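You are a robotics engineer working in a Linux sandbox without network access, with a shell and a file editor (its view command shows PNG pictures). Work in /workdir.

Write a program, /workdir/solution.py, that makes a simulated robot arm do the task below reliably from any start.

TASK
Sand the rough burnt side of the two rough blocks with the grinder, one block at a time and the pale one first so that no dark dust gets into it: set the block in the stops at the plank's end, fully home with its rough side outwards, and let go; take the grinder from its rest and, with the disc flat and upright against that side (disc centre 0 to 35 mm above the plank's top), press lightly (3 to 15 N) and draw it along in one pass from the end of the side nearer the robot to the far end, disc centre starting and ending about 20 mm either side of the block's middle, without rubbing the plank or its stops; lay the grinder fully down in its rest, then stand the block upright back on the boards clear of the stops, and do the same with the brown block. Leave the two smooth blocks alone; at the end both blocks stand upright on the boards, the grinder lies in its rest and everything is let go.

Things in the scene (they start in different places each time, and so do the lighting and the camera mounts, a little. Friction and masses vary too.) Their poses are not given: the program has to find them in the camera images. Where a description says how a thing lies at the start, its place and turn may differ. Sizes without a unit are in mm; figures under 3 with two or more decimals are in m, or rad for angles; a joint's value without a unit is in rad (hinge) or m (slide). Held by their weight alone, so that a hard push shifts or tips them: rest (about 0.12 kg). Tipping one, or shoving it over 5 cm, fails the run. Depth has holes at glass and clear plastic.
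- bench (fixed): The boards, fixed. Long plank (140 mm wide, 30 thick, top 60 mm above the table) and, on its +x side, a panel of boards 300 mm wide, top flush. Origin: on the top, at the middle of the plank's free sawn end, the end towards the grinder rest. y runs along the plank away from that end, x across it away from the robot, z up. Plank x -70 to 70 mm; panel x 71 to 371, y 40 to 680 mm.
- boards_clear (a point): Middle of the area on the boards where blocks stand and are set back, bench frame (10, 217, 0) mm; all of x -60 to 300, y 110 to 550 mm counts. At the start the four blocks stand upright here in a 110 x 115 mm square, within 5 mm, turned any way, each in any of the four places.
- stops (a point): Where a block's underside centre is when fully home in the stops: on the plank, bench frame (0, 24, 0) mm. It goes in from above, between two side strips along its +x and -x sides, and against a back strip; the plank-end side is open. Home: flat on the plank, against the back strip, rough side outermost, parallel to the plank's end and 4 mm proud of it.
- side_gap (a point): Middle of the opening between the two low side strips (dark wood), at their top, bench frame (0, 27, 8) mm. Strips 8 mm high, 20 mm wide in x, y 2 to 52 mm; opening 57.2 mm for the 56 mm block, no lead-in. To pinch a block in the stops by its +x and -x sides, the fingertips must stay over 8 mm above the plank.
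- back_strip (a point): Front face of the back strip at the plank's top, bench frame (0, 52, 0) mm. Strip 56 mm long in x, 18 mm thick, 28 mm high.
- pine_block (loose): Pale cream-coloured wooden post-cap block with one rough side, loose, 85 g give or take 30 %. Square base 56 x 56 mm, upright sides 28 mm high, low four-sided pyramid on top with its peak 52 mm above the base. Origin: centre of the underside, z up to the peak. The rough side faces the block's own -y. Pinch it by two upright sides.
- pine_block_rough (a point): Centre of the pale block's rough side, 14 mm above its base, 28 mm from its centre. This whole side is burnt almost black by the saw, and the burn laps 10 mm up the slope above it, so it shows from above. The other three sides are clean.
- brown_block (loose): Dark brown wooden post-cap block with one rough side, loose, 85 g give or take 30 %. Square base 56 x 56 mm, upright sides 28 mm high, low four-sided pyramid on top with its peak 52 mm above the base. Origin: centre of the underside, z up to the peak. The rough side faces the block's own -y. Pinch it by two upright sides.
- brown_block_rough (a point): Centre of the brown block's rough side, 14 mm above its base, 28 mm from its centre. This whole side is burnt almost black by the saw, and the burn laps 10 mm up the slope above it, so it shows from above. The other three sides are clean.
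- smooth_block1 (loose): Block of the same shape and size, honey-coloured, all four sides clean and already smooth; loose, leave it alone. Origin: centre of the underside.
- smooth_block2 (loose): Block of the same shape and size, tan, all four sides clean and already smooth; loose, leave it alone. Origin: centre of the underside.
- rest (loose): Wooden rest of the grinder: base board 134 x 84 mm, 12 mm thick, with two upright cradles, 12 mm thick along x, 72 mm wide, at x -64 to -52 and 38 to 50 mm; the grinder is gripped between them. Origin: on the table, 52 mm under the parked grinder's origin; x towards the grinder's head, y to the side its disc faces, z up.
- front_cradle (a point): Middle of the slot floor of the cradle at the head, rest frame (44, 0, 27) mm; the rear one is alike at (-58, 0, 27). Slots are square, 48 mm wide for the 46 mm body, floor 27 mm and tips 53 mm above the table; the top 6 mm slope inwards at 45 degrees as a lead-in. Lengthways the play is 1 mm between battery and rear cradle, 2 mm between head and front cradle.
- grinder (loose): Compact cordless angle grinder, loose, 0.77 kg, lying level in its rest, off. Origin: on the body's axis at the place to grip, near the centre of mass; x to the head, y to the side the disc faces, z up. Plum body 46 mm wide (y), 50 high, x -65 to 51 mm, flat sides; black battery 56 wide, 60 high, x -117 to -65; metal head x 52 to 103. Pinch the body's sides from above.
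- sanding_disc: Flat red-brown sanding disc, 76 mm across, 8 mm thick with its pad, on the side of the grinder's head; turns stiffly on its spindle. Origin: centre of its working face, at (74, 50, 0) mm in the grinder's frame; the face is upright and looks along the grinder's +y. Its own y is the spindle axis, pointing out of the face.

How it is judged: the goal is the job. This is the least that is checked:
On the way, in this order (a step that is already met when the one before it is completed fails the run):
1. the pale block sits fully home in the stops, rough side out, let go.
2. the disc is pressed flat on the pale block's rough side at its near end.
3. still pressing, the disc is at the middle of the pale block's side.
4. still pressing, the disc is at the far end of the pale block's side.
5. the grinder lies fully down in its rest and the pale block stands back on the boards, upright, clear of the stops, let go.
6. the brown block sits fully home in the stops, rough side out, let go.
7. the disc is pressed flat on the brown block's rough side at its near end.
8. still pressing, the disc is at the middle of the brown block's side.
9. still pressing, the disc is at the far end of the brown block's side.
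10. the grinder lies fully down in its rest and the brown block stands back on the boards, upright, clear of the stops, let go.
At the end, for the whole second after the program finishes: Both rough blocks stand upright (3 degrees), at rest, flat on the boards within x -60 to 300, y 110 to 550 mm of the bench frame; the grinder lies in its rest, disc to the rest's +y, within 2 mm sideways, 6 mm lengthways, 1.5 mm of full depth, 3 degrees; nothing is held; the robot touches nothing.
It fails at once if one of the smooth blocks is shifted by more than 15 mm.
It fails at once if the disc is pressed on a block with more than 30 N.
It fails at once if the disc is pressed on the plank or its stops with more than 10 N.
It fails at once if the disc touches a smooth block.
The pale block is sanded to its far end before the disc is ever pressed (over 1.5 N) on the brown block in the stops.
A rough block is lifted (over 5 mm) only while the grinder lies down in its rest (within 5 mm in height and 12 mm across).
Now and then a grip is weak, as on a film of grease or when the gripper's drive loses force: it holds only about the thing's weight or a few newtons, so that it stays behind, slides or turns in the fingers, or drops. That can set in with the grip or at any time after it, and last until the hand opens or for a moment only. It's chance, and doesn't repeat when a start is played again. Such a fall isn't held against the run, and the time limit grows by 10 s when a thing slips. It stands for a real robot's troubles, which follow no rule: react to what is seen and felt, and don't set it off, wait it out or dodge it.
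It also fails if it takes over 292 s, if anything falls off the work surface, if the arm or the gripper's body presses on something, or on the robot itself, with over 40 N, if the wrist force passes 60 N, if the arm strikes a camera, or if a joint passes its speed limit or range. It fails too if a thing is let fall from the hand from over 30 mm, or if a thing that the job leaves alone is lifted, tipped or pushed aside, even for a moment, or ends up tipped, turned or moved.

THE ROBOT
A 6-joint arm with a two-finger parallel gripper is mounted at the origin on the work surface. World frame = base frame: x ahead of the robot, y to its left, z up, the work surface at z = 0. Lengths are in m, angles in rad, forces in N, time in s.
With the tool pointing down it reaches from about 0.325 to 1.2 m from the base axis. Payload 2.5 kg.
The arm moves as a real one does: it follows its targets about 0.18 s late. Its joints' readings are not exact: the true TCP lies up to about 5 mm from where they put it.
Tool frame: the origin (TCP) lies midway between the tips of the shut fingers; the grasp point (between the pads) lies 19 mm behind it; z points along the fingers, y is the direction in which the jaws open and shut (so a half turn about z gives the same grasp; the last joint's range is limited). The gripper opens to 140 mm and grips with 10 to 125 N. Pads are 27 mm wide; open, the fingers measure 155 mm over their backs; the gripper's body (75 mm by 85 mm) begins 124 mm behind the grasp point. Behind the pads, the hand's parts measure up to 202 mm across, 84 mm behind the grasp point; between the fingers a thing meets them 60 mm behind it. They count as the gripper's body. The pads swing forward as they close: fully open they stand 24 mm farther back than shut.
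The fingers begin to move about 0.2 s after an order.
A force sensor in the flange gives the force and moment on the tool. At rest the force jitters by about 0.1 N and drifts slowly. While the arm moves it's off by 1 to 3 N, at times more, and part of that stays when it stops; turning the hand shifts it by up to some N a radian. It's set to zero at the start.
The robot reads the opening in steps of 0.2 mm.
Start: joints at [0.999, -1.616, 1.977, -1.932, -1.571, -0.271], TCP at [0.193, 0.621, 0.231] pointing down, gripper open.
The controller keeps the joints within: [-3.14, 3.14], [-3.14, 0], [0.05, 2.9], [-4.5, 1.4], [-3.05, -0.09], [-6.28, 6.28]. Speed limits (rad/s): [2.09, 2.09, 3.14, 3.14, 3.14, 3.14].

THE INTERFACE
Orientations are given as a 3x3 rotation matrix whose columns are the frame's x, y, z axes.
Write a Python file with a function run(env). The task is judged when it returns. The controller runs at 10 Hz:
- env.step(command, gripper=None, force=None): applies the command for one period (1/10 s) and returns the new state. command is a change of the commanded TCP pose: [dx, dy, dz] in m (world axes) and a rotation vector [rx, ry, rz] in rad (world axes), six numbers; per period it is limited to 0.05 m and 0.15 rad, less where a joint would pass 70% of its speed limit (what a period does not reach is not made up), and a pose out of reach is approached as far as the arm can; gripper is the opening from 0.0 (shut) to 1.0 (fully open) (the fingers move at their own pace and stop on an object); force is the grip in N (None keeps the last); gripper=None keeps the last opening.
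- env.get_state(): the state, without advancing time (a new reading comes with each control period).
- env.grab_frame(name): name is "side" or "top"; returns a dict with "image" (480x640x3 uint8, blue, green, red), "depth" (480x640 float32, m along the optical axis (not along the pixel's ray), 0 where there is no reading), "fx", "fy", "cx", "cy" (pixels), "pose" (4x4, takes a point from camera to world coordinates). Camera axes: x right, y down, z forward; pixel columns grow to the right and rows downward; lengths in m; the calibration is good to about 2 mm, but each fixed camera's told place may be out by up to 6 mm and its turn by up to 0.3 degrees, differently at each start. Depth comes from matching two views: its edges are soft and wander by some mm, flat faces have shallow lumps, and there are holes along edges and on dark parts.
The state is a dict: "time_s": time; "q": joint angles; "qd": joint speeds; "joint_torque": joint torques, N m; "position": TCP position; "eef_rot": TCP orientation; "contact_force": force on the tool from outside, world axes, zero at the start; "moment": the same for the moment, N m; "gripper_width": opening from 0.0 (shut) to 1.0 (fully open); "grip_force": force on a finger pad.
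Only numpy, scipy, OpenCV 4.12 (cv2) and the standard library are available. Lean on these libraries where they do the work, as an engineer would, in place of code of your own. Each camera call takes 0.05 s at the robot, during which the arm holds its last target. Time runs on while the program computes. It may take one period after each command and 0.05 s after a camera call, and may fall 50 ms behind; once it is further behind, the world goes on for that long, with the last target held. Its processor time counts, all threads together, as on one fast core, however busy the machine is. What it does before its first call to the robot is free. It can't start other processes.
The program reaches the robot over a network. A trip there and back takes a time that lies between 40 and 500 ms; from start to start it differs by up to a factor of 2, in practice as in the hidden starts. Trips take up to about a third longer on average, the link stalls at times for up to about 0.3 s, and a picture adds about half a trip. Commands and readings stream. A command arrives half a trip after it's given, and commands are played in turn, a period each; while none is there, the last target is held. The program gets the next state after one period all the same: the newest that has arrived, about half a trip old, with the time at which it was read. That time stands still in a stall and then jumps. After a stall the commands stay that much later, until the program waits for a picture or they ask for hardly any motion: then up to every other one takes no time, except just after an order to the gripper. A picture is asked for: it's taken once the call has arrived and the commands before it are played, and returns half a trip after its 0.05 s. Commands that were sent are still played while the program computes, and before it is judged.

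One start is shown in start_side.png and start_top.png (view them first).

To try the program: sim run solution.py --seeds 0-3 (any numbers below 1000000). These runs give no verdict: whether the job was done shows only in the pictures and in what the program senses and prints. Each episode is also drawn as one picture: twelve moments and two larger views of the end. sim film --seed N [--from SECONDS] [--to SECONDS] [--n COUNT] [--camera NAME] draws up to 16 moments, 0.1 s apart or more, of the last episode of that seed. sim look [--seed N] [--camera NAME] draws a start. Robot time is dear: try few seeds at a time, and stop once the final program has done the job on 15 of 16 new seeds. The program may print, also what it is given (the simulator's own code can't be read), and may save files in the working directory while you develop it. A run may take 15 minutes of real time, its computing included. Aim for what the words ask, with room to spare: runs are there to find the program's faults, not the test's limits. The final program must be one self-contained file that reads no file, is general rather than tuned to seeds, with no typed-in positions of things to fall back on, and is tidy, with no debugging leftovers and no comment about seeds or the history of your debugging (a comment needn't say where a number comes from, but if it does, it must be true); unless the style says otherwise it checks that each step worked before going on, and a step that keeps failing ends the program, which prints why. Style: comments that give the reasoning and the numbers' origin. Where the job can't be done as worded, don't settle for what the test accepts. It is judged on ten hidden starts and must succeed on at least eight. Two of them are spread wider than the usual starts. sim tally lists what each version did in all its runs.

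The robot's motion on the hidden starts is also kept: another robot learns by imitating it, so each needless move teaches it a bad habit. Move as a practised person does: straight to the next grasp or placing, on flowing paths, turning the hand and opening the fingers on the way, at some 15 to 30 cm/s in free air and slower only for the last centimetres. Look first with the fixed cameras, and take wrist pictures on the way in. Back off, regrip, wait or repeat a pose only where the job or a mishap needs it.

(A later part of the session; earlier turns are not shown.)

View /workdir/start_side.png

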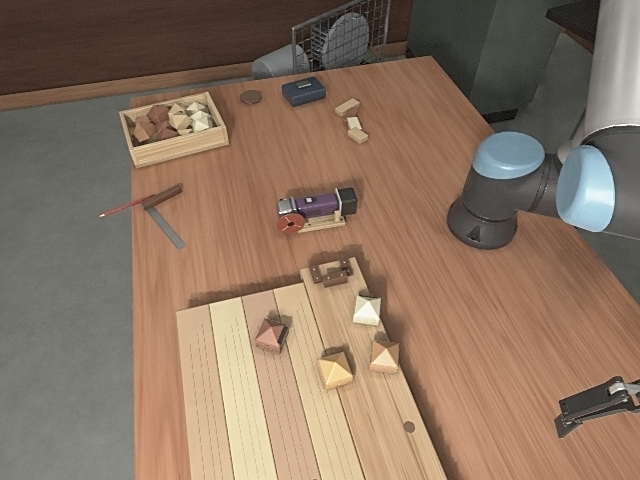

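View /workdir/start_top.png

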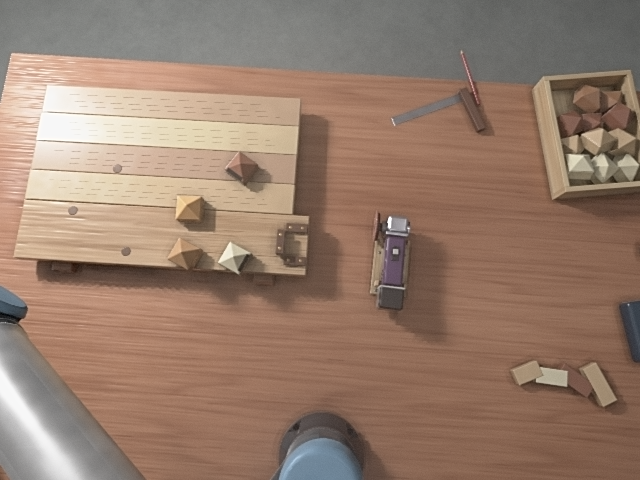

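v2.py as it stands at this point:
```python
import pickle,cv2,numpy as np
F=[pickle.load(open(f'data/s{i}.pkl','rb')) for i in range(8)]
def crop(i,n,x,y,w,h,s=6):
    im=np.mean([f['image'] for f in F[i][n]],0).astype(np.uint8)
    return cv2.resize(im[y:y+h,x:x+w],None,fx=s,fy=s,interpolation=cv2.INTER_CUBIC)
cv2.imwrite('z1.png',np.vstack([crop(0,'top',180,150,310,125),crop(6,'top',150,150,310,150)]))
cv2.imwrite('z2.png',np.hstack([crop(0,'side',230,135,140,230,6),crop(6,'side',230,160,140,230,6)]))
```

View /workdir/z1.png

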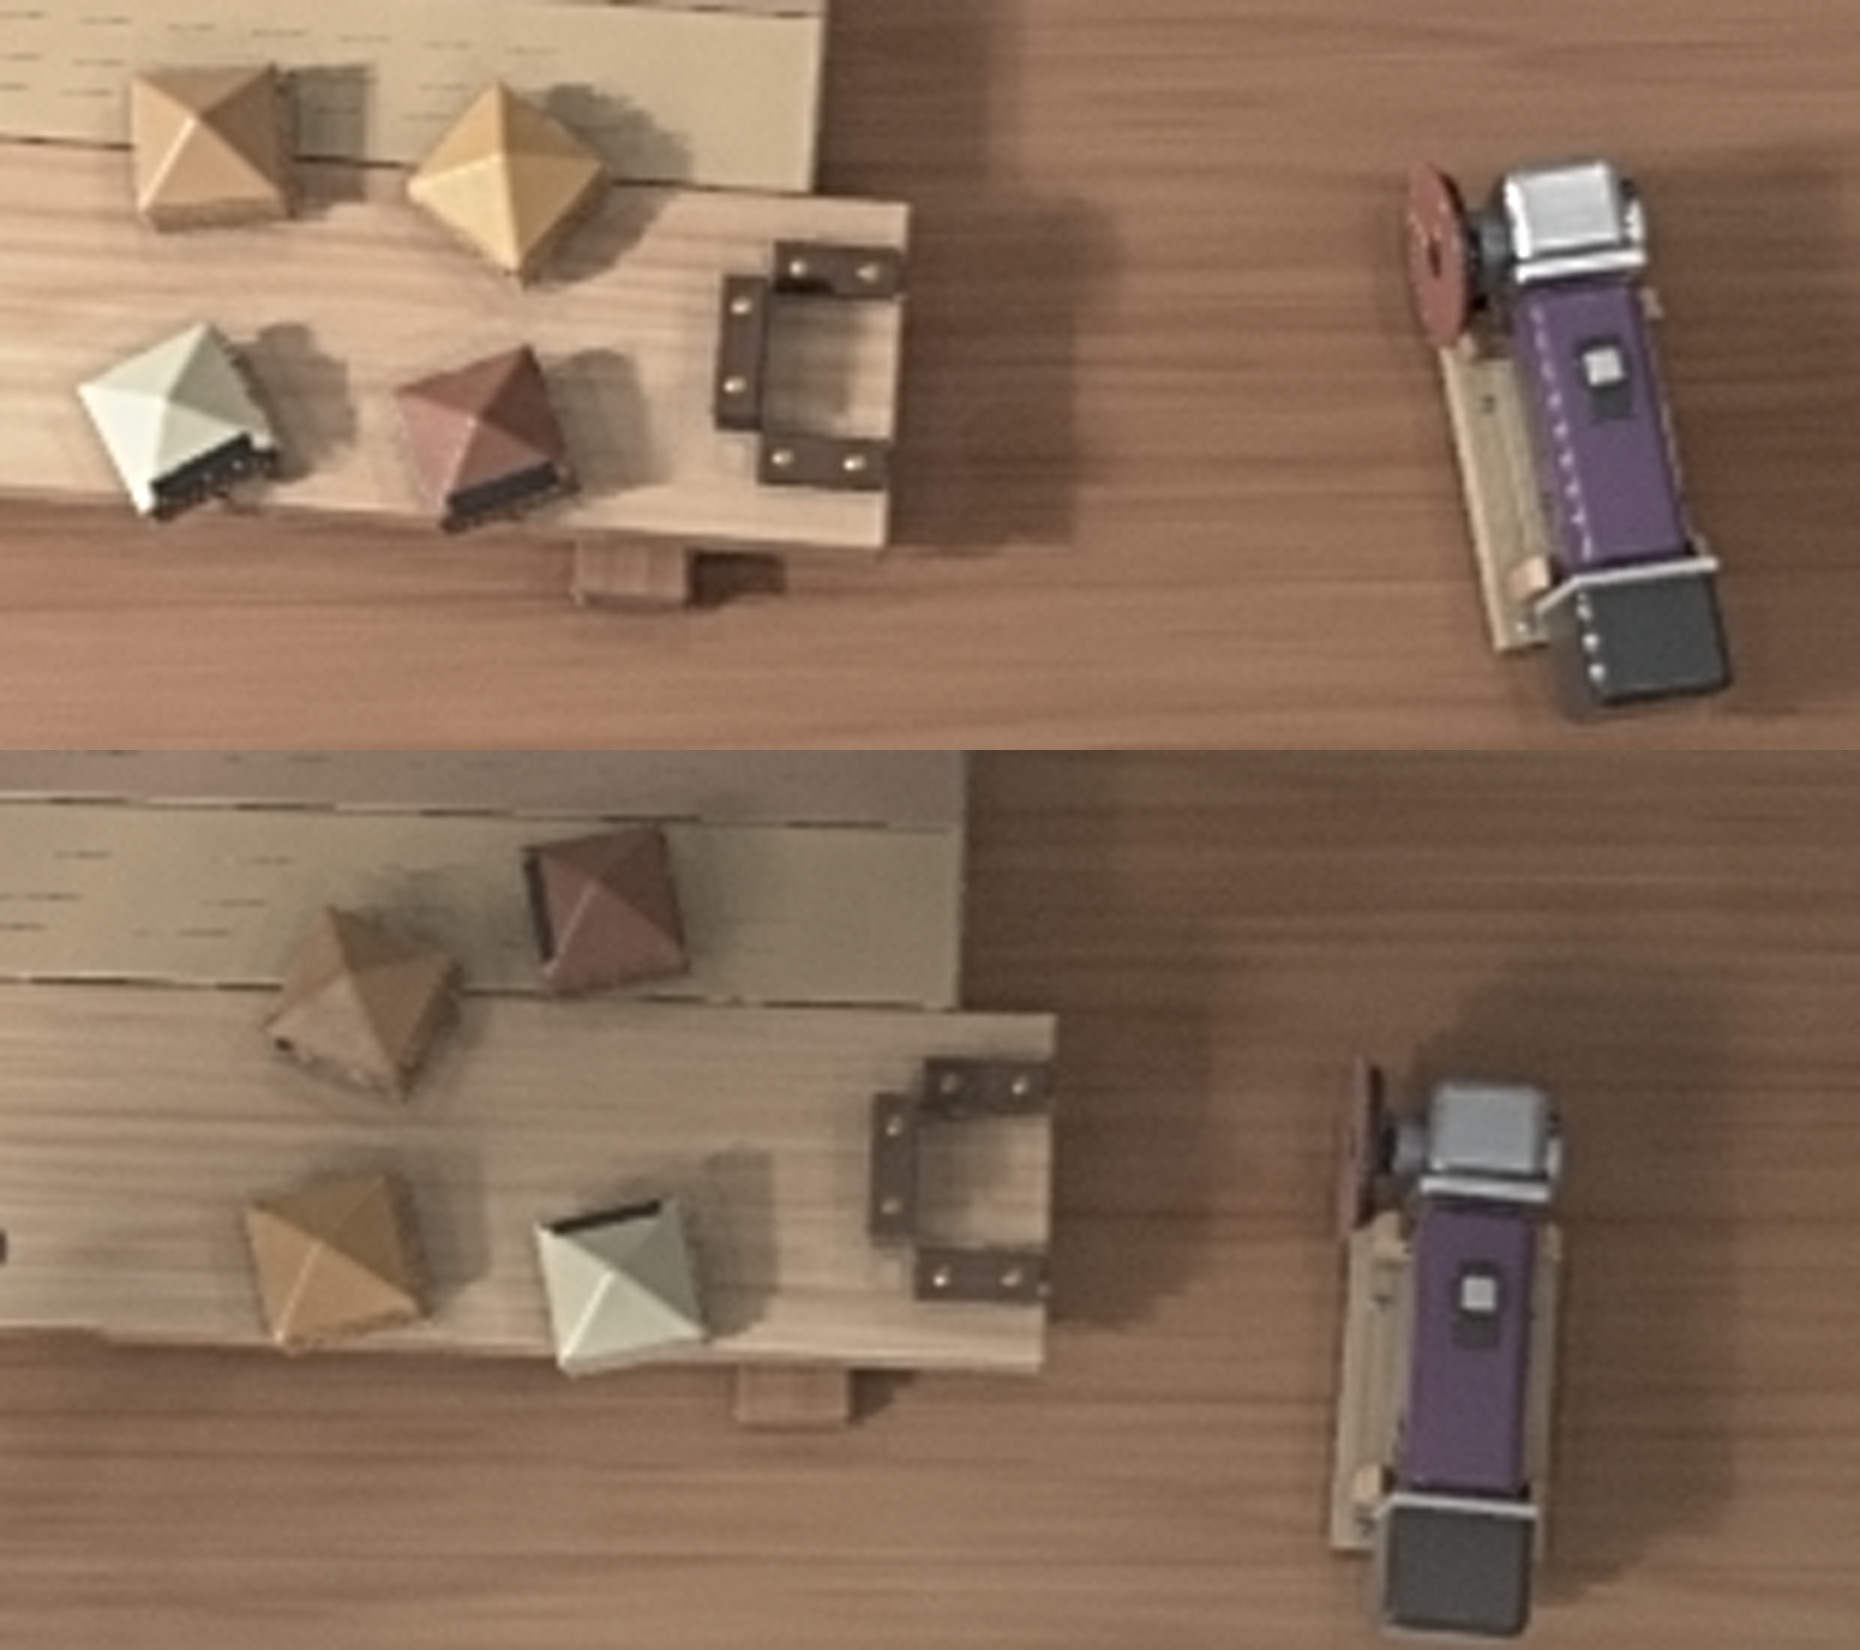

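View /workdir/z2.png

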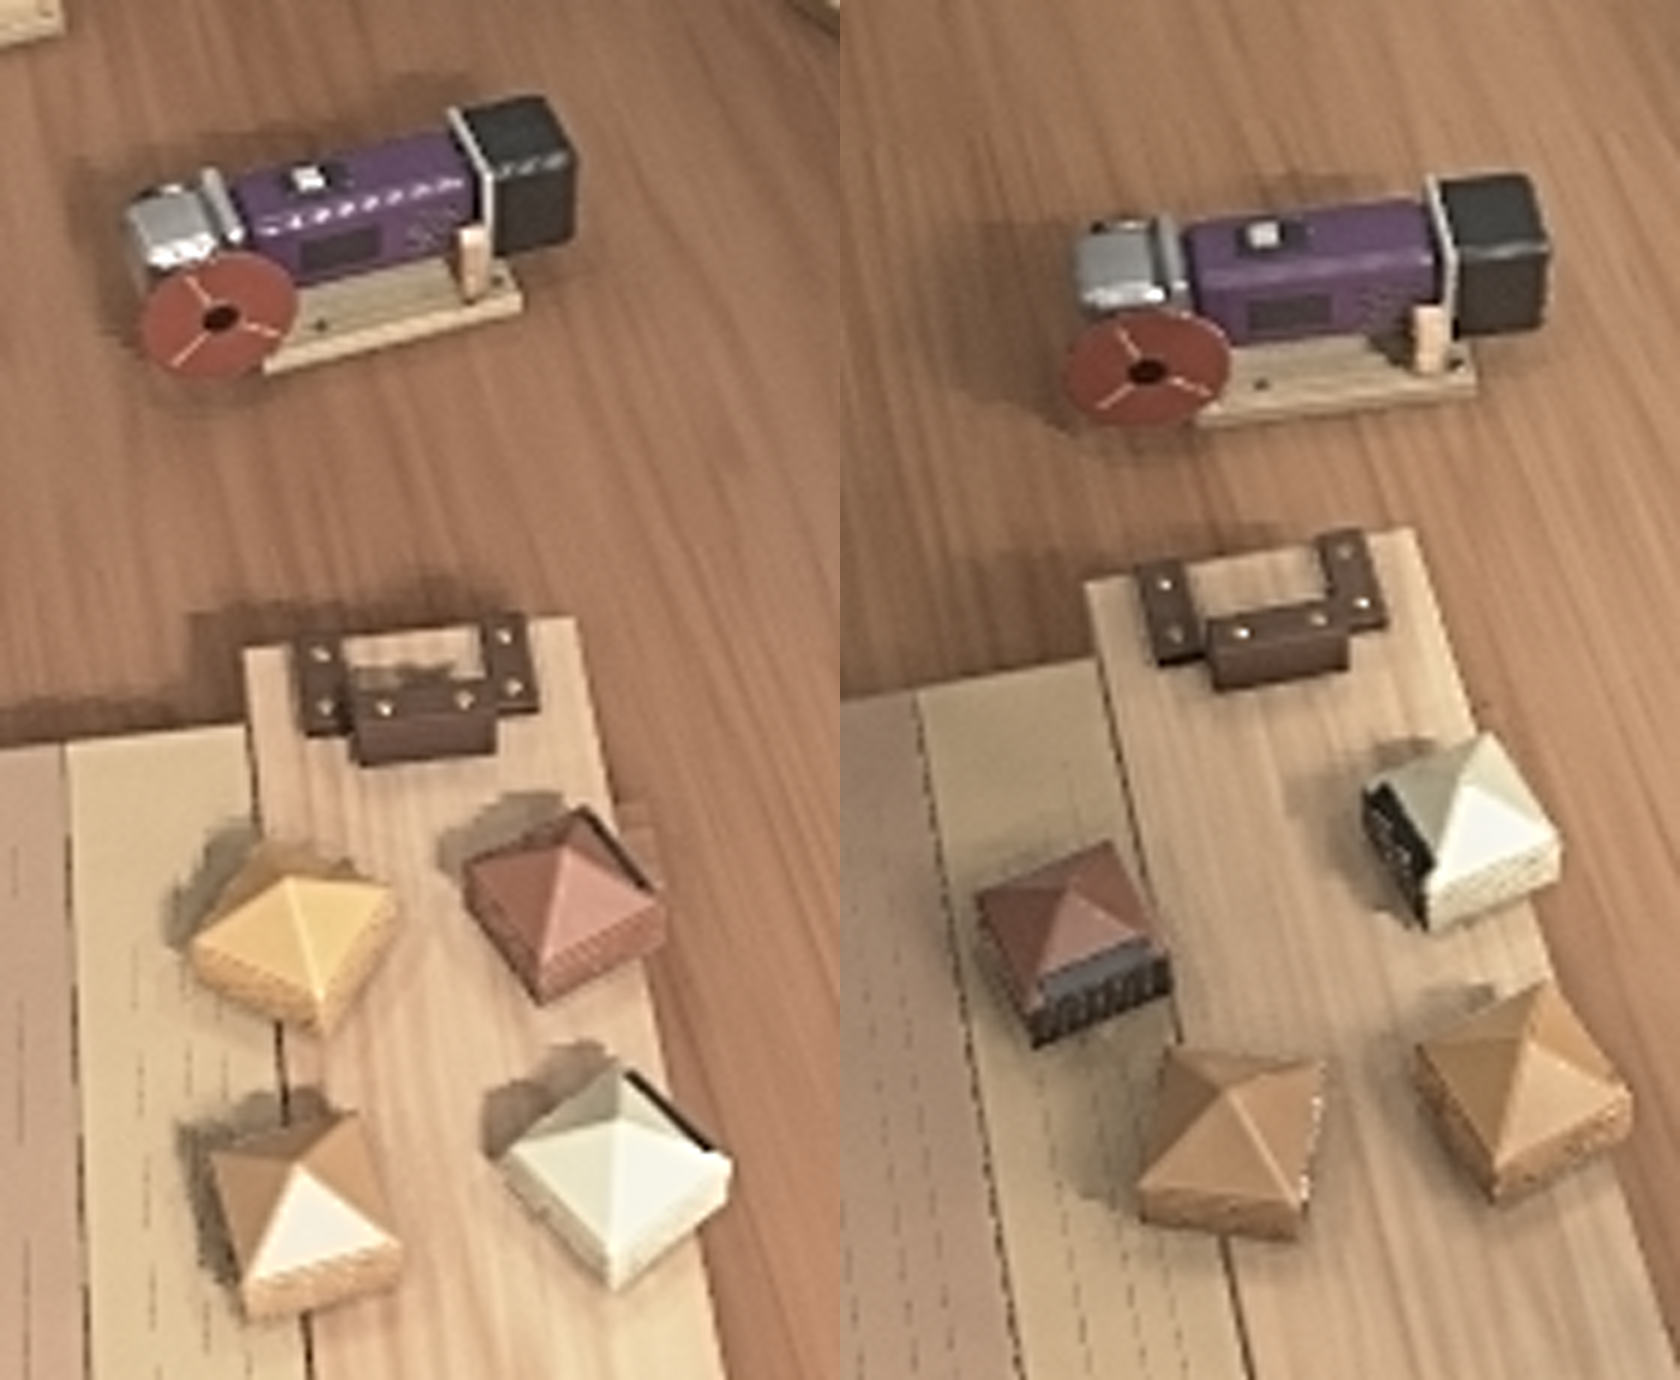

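```bash
cd /workdir; cat > p_see.py <<'E'
import cv2
import numpy as np
from scipy import ndimage
from scipy.spatial import ConvexHull
from scipy.spatial.transform import Rotation

cv2.setNumThreads(1)
MM = 1e-3
DEG = np.pi / 180
UP = np.array([0.0, 0.0, 1.0])
BENCH_TOP = 60 * MM


class GiveUp(Exception):
    """A step cannot be completed; the text says why."""


def pose(position=(0, 0, 0), yaw=0.0, rotvec=None):
    T = np.eye(4)
    T[:3, :3] = Rotation.from_rotvec(UP * yaw if rotvec is None else rotvec).as_matrix()
    T[:3, 3] = position
    return T


def inv(T):
    return np.linalg.inv(T)


def apply(T, points):
    return np.asarray(points) @ T[:3, :3].T + T[:3, 3]


def yaw_of(T):
    return np.arctan2(T[1, 0], T[0, 0])


def tilt_of(T):
    return np.arccos(np.clip(T[2, 2], -1, 1))


def wrap(angle, period=2 * np.pi):
    return (angle + period / 2) % period - period / 2


def box(x, y, z):
    return np.array([(a, b, c) for a in x for b in y for c in z], float)


class Shape:
    def __init__(self, parts, marks=(), step=2.5, face_step=6.0, margin=5.0, hidden=()):
        self.hulls, edges, faces = [], [np.array(m, float) for m in marks], []
        for corners in parts:
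            hull = ConvexHull(corners)
            planes = np.unique(hull.equations.round(6), axis=0)
            self.hulls.append(planes * (1, 1, 1, MM))
            on = abs(corners @ planes[:, :3].T + planes[:, 3]) < 1e-2
            for i, j in zip(*np.triu_indices(len(corners), 1)):
                shared = planes[on[i] & on[j], :3]
                if len(shared) == 2 and shared[0] @ shared[1] < 0.9:
                    edges.append(corners[[i, j]])
            for k, plane in enumerate(planes):
                rim = corners[on[:, k]]
                u = (rim[1] - rim[0]) / np.linalg.norm(rim[1] - rim[0])
                reach = np.arange(0, np.ptp(rim, axis=0).max(), face_step)
                a, b = np.meshgrid(*[np.r_[-reach[:0:-1], reach]] * 2)
                grid = rim.mean(0) + np.outer(a, u) + np.outer(b, np.cross(plane[:3], u))
                others = np.delete(planes, k, 0)
                sine = np.sqrt(np.maximum(1 - (others[:, :3] @ plane[:3]) ** 2, 1e-6))
                grid = grid[((grid @ others[:, :3].T + others[:, 3]) / sine).max(1) < -margin]
                faces.append(np.c_[grid * MM, np.tile(plane[:3], (len(grid), 1))])
        samples = []
        for a, b in edges:
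            length = np.linalg.norm(b - a)
            n = max(1, int(length / step))
            s = (np.arange(n) + 0.5) / n
            samples.append(np.c_[(a + np.outer(s, b - a)) * MM, np.tile((b - a) / length, (n, 1))])
        self.edges, self.faces = np.vstack(samples), np.vstack(faces)
        self.corners = np.vstack(parts) * MM

    def in_sight(self, points, eye):
        seen = np.ones(len(points), bool)
        for planes in self.hulls:
            gap = points @ planes[:, :3].T + planes[:, 3] + 0.1 * MM
            rate = (eye - points) @ planes[:, :3].T
            t = -gap / np.where(rate == 0, 1e-12, rate)
            enter = np.where(rate < 0, t, 0).max(1)
            leave = np.where(rate >= 0, t, 1).min(1)
            seen &= np.maximum(enter, 0) >= leave
        return seen


def burn_marks():
    y, z = -28 + 7.6, 28 + 6.5
    return [((y, y, z), (-y, y, z))]


BLOCK_CORNERS = np.vstack([box((-28, 28), (-28, 28), (0, 28)), [(0, 0, 52)]])
BLOCK = Shape([BLOCK_CORNERS], step=2, face_step=4, margin=4)
ROUGH_BLOCK = Shape([BLOCK_CORNERS], burn_marks(), step=2, face_step=4, margin=4)
STRIPS = [box((-48.6, -28.6), (2, 52), (0, 8)), box((28.6, 48.6), (2, 52), (0, 8)), box((-28, 28), (52, 70), (0, 28))]
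STOPS = Shape(STRIPS, step=2)
BENCH = Shape([box((-70, 70), (0, 680), (-30, 0)), box((71, 371), (40, 680), (-30, 0))], step=8, face_step=20, margin=12)
BENCH.edges = np.vstack([BENCH.edges[BENCH.edges[:, 2] > -MM], STOPS.edges])
BENCH.faces = BENCH.faces[BENCH.faces[:, 5] > 0.9]
BENCH.hulls += STOPS.hulls


class View:
    def __init__(self, frames):
        f = frames[0]
        self.T = f["pose"].copy()
        self.f = np.array([f["fx"], f["fy"]])
        self.c = np.array([f["cx"], f["cy"]])
        self.image = np.mean([g["image"] for g in frames], 0, dtype=np.float32)
        depths = np.array([g["depth"] for g in frames])
        self.depth = (depths.sum(0) / np.maximum((depths > 0).sum(0), 1)).astype(np.float32)

    def project(self, points):
        p = apply(inv(self.T), points)
        return p[..., :2] / p[..., 2:] * self.f + self.c, p[..., 2]

    def lift(self, uv, depth):
        return apply(self.T, np.concatenate([(uv - self.c) / self.f, np.ones_like(uv[..., :1])], -1) * depth[..., None])

    def cloud(self):
        v, u = np.nonzero(self.depth > 0)
        return self.lift(np.c_[u, v].astype(float), self.depth[v, u]), self.image[v, u]

    def sample(self, layer, uv, mode=cv2.INTER_LINEAR):
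        flat = uv.reshape(-1, uv.shape[-2], 2).astype(np.float32)
        out = cv2.remap(layer, flat, None, mode)
        return out.reshape(uv.shape[:-1] + layer.shape[2:])


def edge_terms(shape, T, view, reach):
    eye = apply(inv(T), view.T[:3, 3])
    e = shape.edges[shape.in_sight(shape.edges[:, :3], eye)]
    p, t = apply(T, e[:, :3]), e[:, 3:] @ T[:3, :3].T
    uv, z = view.project(p)
    seen = view.sample(view.depth, uv, cv2.INTER_NEAREST)
    keep = (uv > 8).all(1) & (uv < (632, 472)).all(1) & ~((seen > 0) & (seen < z - 20 * MM))
    if not keep.any():
        return np.zeros((0, 3)), np.zeros((0, 3)), np.zeros(0), np.zeros(0)
    p, t, uv = p[keep], t[keep], uv[keep]
    ray = p - view.T[:3, 3]
    n = np.cross(t, ray)
    length = np.linalg.norm(n, axis=1) / np.linalg.norm(ray, axis=1)
    n /= np.linalg.norm(n, axis=1, keepdims=True)
    along = view.project(p + t * MM)[0] - uv
    along /= np.linalg.norm(along, axis=1, keepdims=True)
    across = along[:, ::-1] * (1, -1)
    scale = ((view.project(p + n * MM)[0] - uv) * across).sum(1) / MM
    s = np.arange(-reach - 0.75, reach + 0.8, 0.25)
    line = uv[:, None] + s[None, :, None] * across[:, None]
    prof = sum(view.sample(view.image, line + k * along[:, None], cv2.INTER_CUBIC) for k in (-0.7, 0, 0.7)) / 3
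    g = np.linalg.norm(prof[:, 4:] - prof[:, :-4], axis=2)
    s = s[2:-2]
    peak = (g[:, 1:-1] >= g[:, :-2]) & (g[:, 1:-1] >= g[:, 2:])
    merit = peak * np.minimum(g[:, 1:-1], 40 + 0.2 * g[:, 1:-1]) * np.exp(-0.5 * (s[1:-1] / (0.7 * reach)) ** 2)
    k, i = merit.argmax(1) + 1, np.arange(len(p))
    a, b, c = g[i, k - 1], g[i, k], g[i, k + 1]
    shift = s[k] + 0.25 * np.clip(0.5 * (a - c) / np.minimum(a - 2 * b + c, -1e-6), -1, 1)
    weight = (merit.max(1) > 0) * np.clip((b - 6) / 25, 0, 1) * length
    return p, n, shift / scale, weight


def face_terms(shape, T, view):
    eye = apply(inv(T), view.T[:3, 3])
    f = shape.faces
    ray = eye - f[:, :3]
    f = f[(f[:, 3:] * ray).sum(1) > 0.35 * np.linalg.norm(ray, axis=1)]
    f = f[shape.in_sight(f[:, :3], eye)]
    if not len(f):
        return np.zeros((0, 3)), np.zeros((0, 3)), np.zeros(0), np.zeros(0)
    p, n = apply(T, f[:, :3]), f[:, 3:] @ T[:3, :3].T
    uv, z = view.project(p)
    seen = view.sample(view.depth, uv, cv2.INTER_NEAREST)
    keep = (seen > 0) & (seen > z - 30 * MM)
    return p[keep], n[keep], ((view.lift(uv, seen) - p) * n).sum(1)[keep], np.ones(keep.sum())


def fit(shape, T, views, freedom, reaches=(4, 3, 2, 1.5, 1.5), depth_noise=6 * MM):
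    """freedom: (3 shifts, 3 turns) sigma in the shape's frame"""
    T0, x = T, np.zeros(6)
    sigma = np.maximum(freedom, 1e-7)
    for reach in reaches:
        edges = [np.concatenate(a) for a in zip(*[edge_terms(shape, T, v, reach) for v in views])]
        faces = [np.concatenate(a) for a in zip(*[face_terms(shape, T, v) for v in views])]
        p, n, r, w = [np.concatenate(a) for a in zip(edges, faces)]
        noise = np.r_[np.full(len(edges[2]), 0.55 * MM * reach), np.full(len(faces[2]), depth_noise)]
        p, n = apply(inv(T), p), n @ T[:3, :3]
        J = np.c_[n, np.cross(p, n)]
        dx = np.zeros(6)
        for _ in range(5):
            k = w / (noise ** 2 + (r - J @ dx) ** 2)
            dx = np.linalg.solve(J.T * k @ J + np.diag(sigma ** -2), J.T * k @ r - x / sigma ** 2)
        x += dx
        T = T0 @ pose(x[:3], rotvec=x[3:])
    left = (r - J @ dx)
    ne = len(edges[2])
    score = np.mean(w[:ne] * np.exp(-0.5 * (left[:ne] / (0.8 * MM)) ** 2)) if ne else 0.0
    return T, score


def free(xy=0, z=0, tilt=0, yaw=0):
    return np.array([xy * MM, xy * MM, z * MM, tilt * DEG, tilt * DEG, yaw * DEG])


def raster(xy, cell):
    low = xy.min(0) - 10 * cell
    ij = ((xy - low) / cell).astype(int)
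    grid = np.zeros(ij.max(0) + 11, bool)
    grid[ij[:, 0], ij[:, 1]] = True
    return grid, ij


def find_bench(view):
    p, _ = view.cloud()
    p = p[abs(p[:, 2] - BENCH_TOP) < 14 * MM]
    grid, ij = raster(p[:, :2], 5 * MM)
    grid = ndimage.binary_opening(ndimage.binary_closing(grid), np.ones((5, 5)))
    labels = ndimage.label(grid)[0][ij[:, 0], ij[:, 1]]
    p = p[labels == np.bincount(labels[labels > 0]).argmax()]
    corners = cv2.boxPoints(cv2.minAreaRect(p[:, :2].astype(np.float32)))
    x = min(corners[1] - corners[0], corners[2] - corners[1], key=np.linalg.norm)
    x = x * np.sign(x @ p[:, :2].mean(0))
    T = pose(yaw=np.arctan2(x[1], x[0]))
    q = apply(inv(T), p)
    near = np.percentile(q[:, 0], 0.5)
    end = np.percentile(q[q[:, 0] > near + 170 * MM, 1], 0.5)
    return T @ pose((near + 68 * MM, end - 42 * MM, np.median(p[:, 2])))
E
cat > dbg.py <<'E'
import pickle,cv2,numpy as np,time
def draw(view,items,centre,half=60,s=6):
    c=view.project(np.array([centre]))[0][0].astype(int)-half
    im=cv2.getRectSubPix(np.clip(view.image,0,255).astype(np.uint8),(2*half+1,2*half+1),(float(c[0]+half),float(c[1]+half)))
    im=cv2.resize(im,None,fx=s,fy=s,interpolation=cv2.INTER_CUBIC)
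    for sh,T in items:
        eye=np.linalg.inv(T)[:3]@np.r_[view.T[:3,3],1]
        e=sh.edges[sh.in_sight(sh.edges[:,:3],eye),:3]
        for u in view.project(e@T[:3,:3].T+T[:3,3])[0]:
            cv2.circle(im,tuple(np.round((u-c+.5)*s-.5).astype(int).tolist()),1,(0,255,0),-1)
    return im
E
cat > t1.py <<'E'
from p_see import *
from dbg import *
np.set_printoptions(precision=2,suppress=True,linewidth=150)
ims=[]
for i in range(8):
    F=pickle.load(open(f'data/s{i}.pkl','rb'))
    top,side=View(F['top'][:1]),View(F['side'][:1])
    t=time.process_time()
    B=find_bench(top); print('coarse',B[:3,3]*1e3,yaw_of(B)/DEG,time.process_time()-t)
    for v in (top,side):
        T,sc=fit(BENCH,B,[v],free(15,10,.4,2),(7,5,3,2,1.5,1.5))
        T2,_=fit(BENCH,B,[View(F['top' if v is top else 'side'][1:])],free(15,10,.4,2),(7,5,3,2,1.5,1.5))
        r=face_terms(BENCH,T,v)[2]
        print(i,T[:3,3]*1e3,Rotation.from_matrix(T[:3,:3]).as_rotvec()/DEG,'%.2f'%sc,'dep %.1f'%(np.median(r)*1e3),(T2-T)[:3,3]*1e3,'%.2f'%(time.process_time()-t))
        if i<3: ims.append(draw(v,[(BENCH,T)],apply(T,(0,.03,0)),40,7))
cv2.imwrite('o.png',np.vstack([np.hstack(ims[::2]),np.hstack(ims[1::2])]))
E
python3 t1.py
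```

View /workdir/o.png

```text
coarse [552.79 -10.93  61.27] -5.955087494245819 0.12123268600000003
0 [553.67 -15.93  60.59] [ 0.25  0.31 -5.55] 0.61 dep 0.0 [-0.16 -0.02  0.56] 0.39
0 [546.44 -17.83  54.11] [ 0.22  0.35 -5.45] 0.60 dep 0.3 [-0.07 -0.17 -0.35] 0.49
coarse [531.91 -71.54  53.98] 4.91870643435729 0.08215879300000006
1 [532.76 -78.17  52.29] [0.45 0.02 5.21] 0.63 dep -1.0 [-0.02 -0.08  0.07] 0.35
1 [532.38 -72.56  56.65] [-0.07 -0.07  5.05] 0.44 dep 0.6 [  1.66 -16.76   0.69] 0.46
coarse [521.84  -7.71  64.12] -4.613678421703359 0.06698060999999988
2 [522.03 -10.37  62.6 ] [ 0.26  0.09 -4.55] 0.59 dep 0.2 [-0.08  0.07  0.32] 0.28
2 [524.41  -8.1   53.79] [ 0.43 -0.1  -4.46] 0.59 dep 1.6 [0.02 0.03 0.04] 0.39
coarse [465.64  14.02  58.54] 1.144106693038014 0.09556432800000003
3 [463.51   9.84  59.45] [0.07 0.27 1.05] 0.60 dep -0.4 [ 0.07 -0.13 -0.24] 0.34
3 [462.09  12.78  60.96] [0.13 0.08 0.86] 0.58 dep 1.9 [0.04 0.06 0.18] 0.45
coarse [559.39   1.05  49.57] -4.972724960464417 0.08357225700000015
4 [556.35  -4.72  47.66] [ 0.43  0.04 -4.9 ] 0.54 dep -1.1 [ 0.17 -0.07 -0.59] 0.32
4 [558.46  -6.96  53.67] [ 0.33  0.31 -4.54] 0.58 dep 0.9 [ 0.03 -0.04 -0.03] 0.45
coarse [488.38 -27.55  51.72] -2.1679409265004277 0.09155343100000035
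5 [483.55 -31.52  51.33] [ 0.19 -0.01 -2.62] 0.58 dep -0.9 [-0.09  0.03  0.1 ] 0.34
5 [483.46 -32.4   57.86] [ 0.15  0.1  -2.35] 0.63 dep 1.0 [-0.04 -0.22 -0.28] 0.45
coarse [533.59  -1.49  58.51] -1.2123451578115574 0.08226877700000035
6 [533.42  -4.72  60.49] [-0.13  0.31 -1.11] 0.52 dep -0.0 [ 0.02 -0.05  0.02] 0.33
6 [535.26  -1.43  58.46] [ 0.09 -0.25 -1.4 ] 0.62 dep 1.3 [-0.04 -0.05 -0.12] 0.45
coarse [430.48  92.73  62.96] -2.678019481246026 0.10297885600000001
7 [427.12  92.25  63.16] [-0.11  0.29 -2.89] 0.58 dep 1.4 [-0.08 -0.08  0.3 ] 0.34
7 [430.7   94.16  58.88] [ 0.26  0.05 -2.86] 0.59 dep 1.3 [-0.    0.01  0.04] 0.44
```

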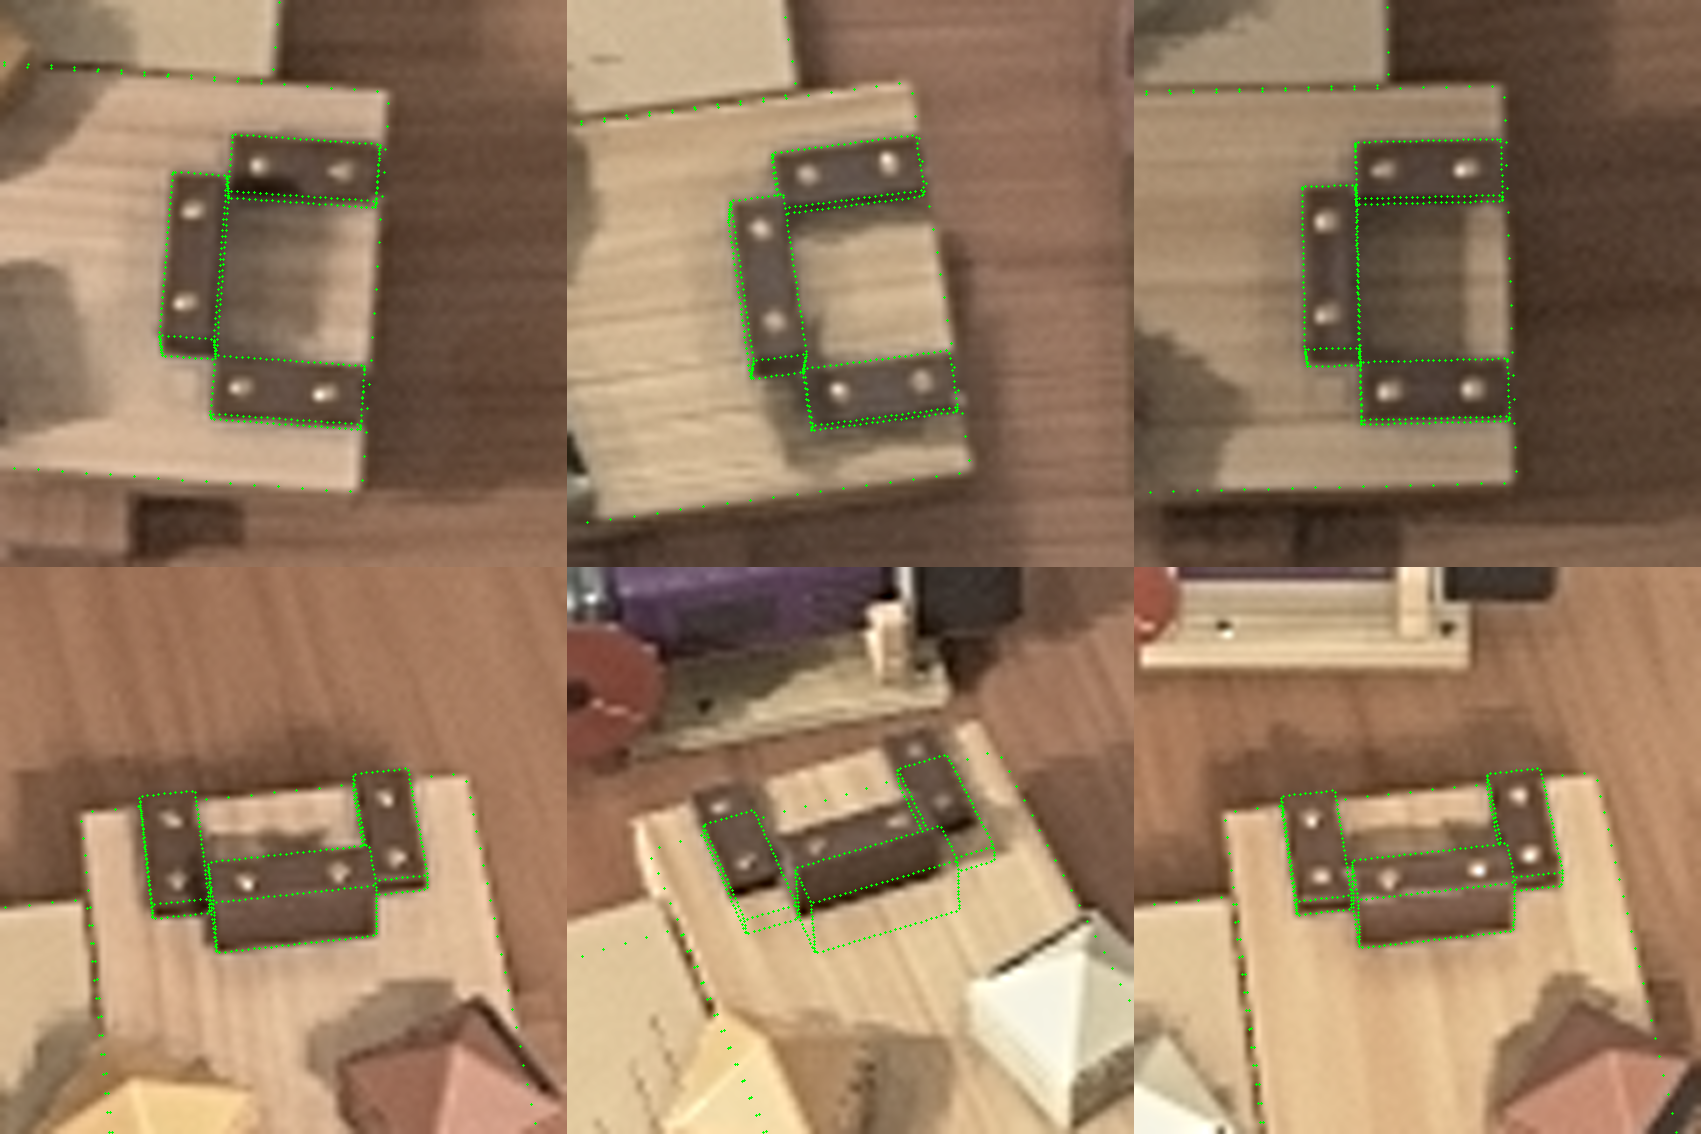

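```bash
cd /workdir; cat >> p_see.py <<'E'


def search(shape, starts, views, span, step=2 * MM):
    """Best of the poses `starts`, each slid over a level grid, by the image gradient across the shape's edges."""
    a = np.arange(-span, span + step / 2, step)
    shifts = np.array([(x, y, 0) for x in a for y in a])
    best = (-1.0, None)
    for T in starts:
        total = 0.0
        for view in views:
            e = shape.edges[shape.in_sight(shape.edges[:, :3], apply(inv(T), view.T[:3, 3]))][::2]
            p = apply(T, e[:, :3])
            uv = view.project(p)[0]
            along = view.project(p + e[:, 3:] @ T[:3, :3].T * MM)[0] - uv
            nx, ny = (along[:, ::-1] * (1, -1) / np.linalg.norm(along, axis=1, keepdims=True)).T
            slide = np.array([view.project(p + d * MM)[0] - uv for d in np.eye(3)]) / MM
            g = view.sample(view.gradient(), uv + np.tensordot(shifts, slide, 1))
            across = g[..., 0] * nx ** 2 + 2 * g[..., 1] * nx * ny + g[..., 2] * ny ** 2
            total = total + np.minimum(np.sqrt(abs(across)), 20).mean(1)
        if total.max() > best[0]:
            best = (total.max(), pose(shifts[total.argmax()]) @ T)
    return best[1]


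def _gradient(self):
    if getattr(self, "tensor", None) is None:
        gx, gy = (cv2.Sobel(self.image, -1, *d, scale=1 / 8) for d in ((1, 0), (0, 1)))
        total = np.ones((1, 3), np.float32)
        self.tensor = cv2.merge([cv2.transform(a, total) for a in (gx * gx, gx * gy, gy * gy)])
    return self.tensor
View.gradient = _gradient
E
cat > t1.py <<'E'
from p_see import *
from dbg import *
np.set_printoptions(precision=2,suppress=True,linewidth=150)
ims=[]
for i in range(8):
    F=pickle.load(open(f'data/s{i}.pkl','rb'))
    top,side=View(F['top']),View(F['side'])
    B=find_bench(top)
    for v in (top,side):
        t=time.process_time()
        T=search(BENCH,[B],[v],26*MM)
        t=time.process_time()-t
        T,sc=fit(BENCH,T,[v],free(15,10,.4,2),(5,3,2,1.5))
        T2,sc2=fit(BENCH,T,[v],free(15,10,1,2),(2,1.5,1.5,1.5,1.5),depth_noise=1)
        r=face_terms(BENCH,T2,v)[2]
        p,_=v.cloud(); p=p[(abs(p[:,2])<.016)&(p[:,0]>.2)&(p[:,0]<.75)&(abs(p[:,1])<.4)]
        c=np.linalg.lstsq(np.c_[p[:,:2]-(.5,0),np.ones(len(p))],p[:,2])[0]
        print(i,T[:3,3]*1e3,Rotation.from_matrix(T[:3,:3]).as_rotvec()/DEG,'%.2f'%sc,'| edge',T2[:3,3]*1e3,Rotation.from_matrix(T2[:3,:3]).as_rotvec()/DEG,'%.2f dep %.1f'%(sc2,np.median(r)*1e3),'table',np.array([c[1]/DEG,-c[0]/DEG,c[2]*1e3]),'%.2f'%t)
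E
python3 t1.py
```

```text
0 [553.6  -15.92  60.97] [ 0.23  0.35 -5.57] 0.60 | edge [553.86 -15.94  59.8 ] [ 0.32  0.32 -5.54] 0.60 dep 0.5 table [ 0.09 -0.03  1.27] 0.08
0 [546.45 -17.8   54.14] [ 0.22  0.38 -5.46] 0.60 | edge [546.32 -18.48  53.11] [ 0.32  0.31 -5.45] 0.60 dep 0.5 table [ 0.09  0.2  -4.36] 0.08
1 [532.77 -78.2   52.19] [0.46 0.02 5.21] 0.63 | edge [531.92 -78.22  55.39] [0.32 0.18 5.17] 0.65 dep -2.9 table [ 0.35 -0.11 -6.66] 0.06
1 [534.06 -89.35  57.3 ] [-0.11  0.1   5.06] 0.65 | edge [534.1  -89.73  56.92] [-0.22  0.07  5.09] 0.66 dep 1.8 table [-0.03  0.01 -1.21] 0.06
2 [521.94 -10.28  62.85] [ 0.23  0.09 -4.56] 0.58 | edge [522.69 -10.37  59.87] [ 0.44 -0.02 -4.51] 0.60 dep 1.6 table [ 0.08 -0.21  3.8 ] 0.03
2 [524.42  -8.05  53.83] [ 0.43 -0.11 -4.46] 0.59 | edge [524.09 -10.11  50.97] [ 0.49 -0.15 -4.5 ] 0.63 dep 3.7 table [ 0.16 -0.46 -2.78] 0.05
3 [463.55   9.81  59.35] [0.08 0.27 1.06] 0.60 | edge [463.45   9.61  60.01] [0.1  0.35 1.07] 0.61 dep -1.1 table [-0.2   0.01 -0.04] 0.05
3 [462.15  12.89  61.14] [0.1  0.08 0.87] 0.57 | edge [461.69  10.97  58.79] [0.01 0.16 0.83] 0.62 dep 4.7 table [-0.36 -0.08  5.42] 0.05
4 [556.46  -4.7   47.3 ] [ 0.43  0.01 -4.9 ] 0.54 | edge [555.22  -5.09  51.85] [ 0.33  0.33 -4.93] 0.57 dep -4.0 table [ -0.    -0.01 -10.2 ] 0.06
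4 [558.48  -6.93  53.72] [ 0.32  0.31 -4.54] 0.58 | edge [558.3   -8.08  51.96] [ 0.43  0.3  -4.57] 0.59 dep 2.0 table [ 0.13  0.03 -4.41] 0.05
5 [483.54 -31.51  51.26] [ 0.19 -0.   -2.62] 0.57 | edge [482.3  -31.51  56.96] [ 0.03  0.42 -2.66] 0.59 dep -4.1 table [-0.   -0.02 -8.16] 0.05
5 [483.44 -32.48  57.76] [ 0.15  0.09 -2.35] 0.63 | edge [483.33 -33.26  56.81] [ 0.12  0.09 -2.35] 0.64 dep 1.9 table [ 0.1  -0.1  -0.92] 0.05
6 [533.36  -4.77  60.47] [-0.14  0.26 -1.08] 0.52 | edge [533.23  -4.86  61.05] [-0.14  0.32 -1.08] 0.53 dep -0.5 table [-0.17 -0.13  0.15] 0.05
6 [535.27  -1.36  58.54] [ 0.07 -0.25 -1.4 ] 0.62 | edge [535.16  -2.36  57.23] [-0.01 -0.3  -1.41] 0.63 dep 2.7 table [-0.08 -0.27  0.75] 0.05
7 [427.05  92.15  63.57] [-0.12  0.31 -2.89] 0.58 | edge [428.48  93.24  54.96] [ 0.24 -0.2  -2.87] 0.62 dep 6.1 table [-0.06 -0.24  3.58] 0.05
7 [430.74  94.19  58.97] [ 0.25  0.05 -2.86] 0.59 | edge [430.38  93.22  57.35] [ 0.34  0.1  -2.9 ] 0.60 dep 2.5 table [-0.02  0.09  1.43] 0.06
```

```bash
cd /workdir; cat >> p_see.py <<'E'


def rounded(x, y, z, r):
    return box(x, y, z)

ring = np.arange(24) * np.pi / 12
DISC = np.array([(74 + 38 * np.cos(a), y, 38 * np.sin(a)) for a in ring for y in (46, 50)])
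GRINDER = Shape([box((-65, 51), (-23, 23), (-25, 25)), box((-117, -65), (-28, 28), (-30, 30)), box((52, 103), (-22, 22), (-22, 22)), DISC])
REST = Shape([box((-74, 60), (-42, 42), (0, 12))] + [box(x, y, (12, 53)) for x in ((-64, -52), (38, 50)) for y in ((-36, -24), (24, 36))])


def calibrate(views):
    rough = find_bench(views[0])
    seen = []
    for v in views:
        T = search(BENCH, [rough], [v], 26 * MM)
        T, score = fit(BENCH, T, [v], free(15, 10, .3, 2), (5, 3, 2, 1.5, 1.5), 25 * MM)
        seen.append(T)
    xy = np.mean([T[:2, 3] for T in seen], 0)
    B = pose((*xy, BENCH_TOP), np.mean([yaw_of(T) for T in seen]))
    for v, T in zip(views, seen):
        v.T = B @ inv(T) @ v.T
        p, _, r, _ = face_terms(BENCH, B, v)
        v.depth *= 1 + np.median(r) / (v.T[2, 3] - BENCH_TOP)
    return B


def plum(bgr):
    b, g, r = np.moveaxis(bgr, -1, 0)
    return (b > 1.2 * g + 3) & (r > 1.1 * g + 2)
E
cat > t2.py <<'E'
from p_see import *
from dbg import *
np.set_printoptions(precision=2,suppress=True,linewidth=150)
ims=[]
for i in range(8):
    F=pickle.load(open(f'data/s{i}.pkl','rb'))
    V=[View(F['top']),View(F['side'])]
    B=calibrate(V)
    p,c=V[0].cloud(); p=p[plum(c)&(p[:,2]>.06)&(p[:,2]<.1)]
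    m=p.mean(0); d=np.linalg.svd(p[:,:2]-m[:2],full_matrices=False)[2][0]; d*=np.sign(d[0])
    G=pose((m[0],m[1],.052),np.arctan2(d[1],d[0]))@pose((.007,0,0))
    G=search(GRINDER,[G@pose(yaw=a*DEG) for a in (-3,0,3)],V,.012)
    G,s=fit(GRINDER,G,V,free(10,0,0,4))
    print(len(p),G[:3,3]*1e3,yaw_of(G)/DEG,s,apply(inv(B),G[:3,3])*1e3, yaw_of(inv(B)@G)/DEG)
    row=[]
    # ortho views: top plane z=+25, side plane y=23
    a,b=np.meshgrid(np.arange(-130,130,.25),np.arange(70,-60,-.25))
    for v,P in ((V[0],np.stack([a,b,a*0+25],-1)),(V[1],np.stack([a,a*0+23,b],-1))):
        row.append(v.sample(v.image,v.project(apply(G,P*MM))[0],cv2.INTER_CUBIC))
    ims.append(np.hstack(row))
    if i in(0,2): globals()['o%d'%i]=np.hstack([draw(v,[(GRINDER,G),(REST,G@pose((0,0,-.052)))],G[:3,3],55,8) for v in V])
o=np.vstack([ims[2],ims[6],np.mean(ims,0)]).clip(0,255).astype(np.uint8)
for x in range(-130,130,10):
  for k in (0,1040):
    for r in range(3): cv2.line(o,((x+130)*4+k,r*520+270),((x+130)*4+k,r*520+(300 if x%50==0 else 285)),(0,255,0),1)
for y in range(-60,70,10):
  for k in (0,1040):
    for r in range(3): cv2.line(o,(k+400,r*520+(70-y)*4),(k+415,r*520+(70-y)*4),(0,255,0),1)
cv2.imwrite('o.png',o); cv2.imwrite('o2.png',np.vstack([o0,o2]))
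E
python3 t2.py
```

View /workdir/o.png

View /workdir/o2.png

```text
348 [ 527.62 -292.75   52.  ] 7.712971227029139 0.24378526179388343 [   4.07 -276.52   -8.  ] 13.211052479702273
298 [ 537.57 -202.77   52.  ] -3.652190181981681 0.23121573122038191 [  -6.14 -118.74   -8.  ] -8.782314291064175
370 [ 545.54 -175.96   52.  ] -13.621802413088066 0.26656642882538545 [  35.23 -163.72   -8.  ] -9.112397627510573
346 [ 459.74 -284.2    52.  ] -9.475208768623675 0.26460608676733843 [  -7.76 -294.55   -8.  ] -10.427136433987291
270 [ 469.76 -360.35   52.  ] -7.861494310878601 0.23097761520398766 [ -57.61 -359.96   -8.  ] -3.120946594191059
249 [ 432.53 -363.15   52.  ] -12.373074227616714 0.24164407035703356 [ -36.02 -332.72   -8.  ] -9.875723313994758
/workdir/t2.py:10: RuntimeWarning: Mean of empty slice.
  m=p.mean(0); d=np.linalg.svd(p[:,:2]-m[:2],full_matrices=False)[2][0]; d*=np.sign(d[0])
numpy/_core/_methods.py:136: RuntimeWarning: invalid value encountered in divide
  ret = um.true_divide(
Traceback (most recent call last):
  File "/workdir/t2.py", line 10, in <module>
    m=p.mean(0); d=np.linalg.svd(p[:,:2]-m[:2],full_matrices=False)[2][0]; d*=np.sign(d[0])
                   ~~~~~~~~~~~~~~~~~~~~~~~~~~~~~~~~~~~~~~~~~~~~~~~~~~~^^^
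IndexError: index 0 is out of bounds for axis 0 with size 0
```

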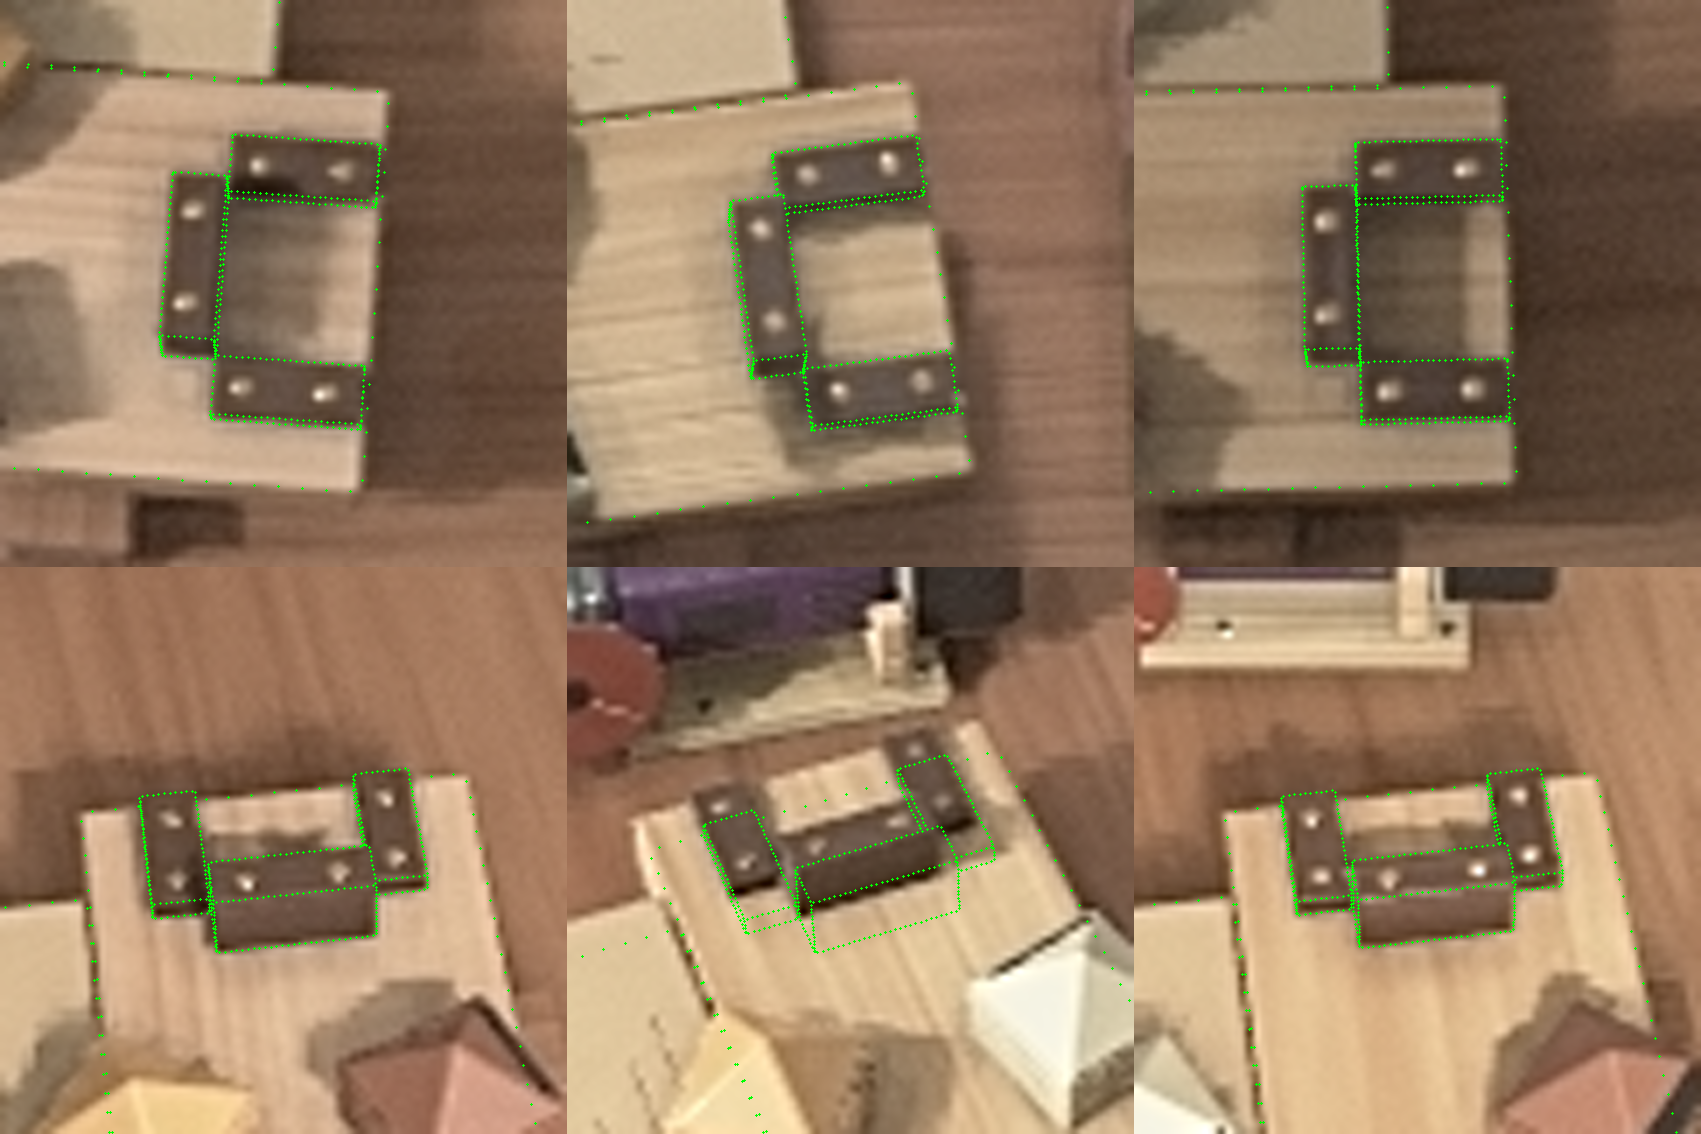

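```text
The path /workdir/o2.png does not exist. Please provide a valid path.
```

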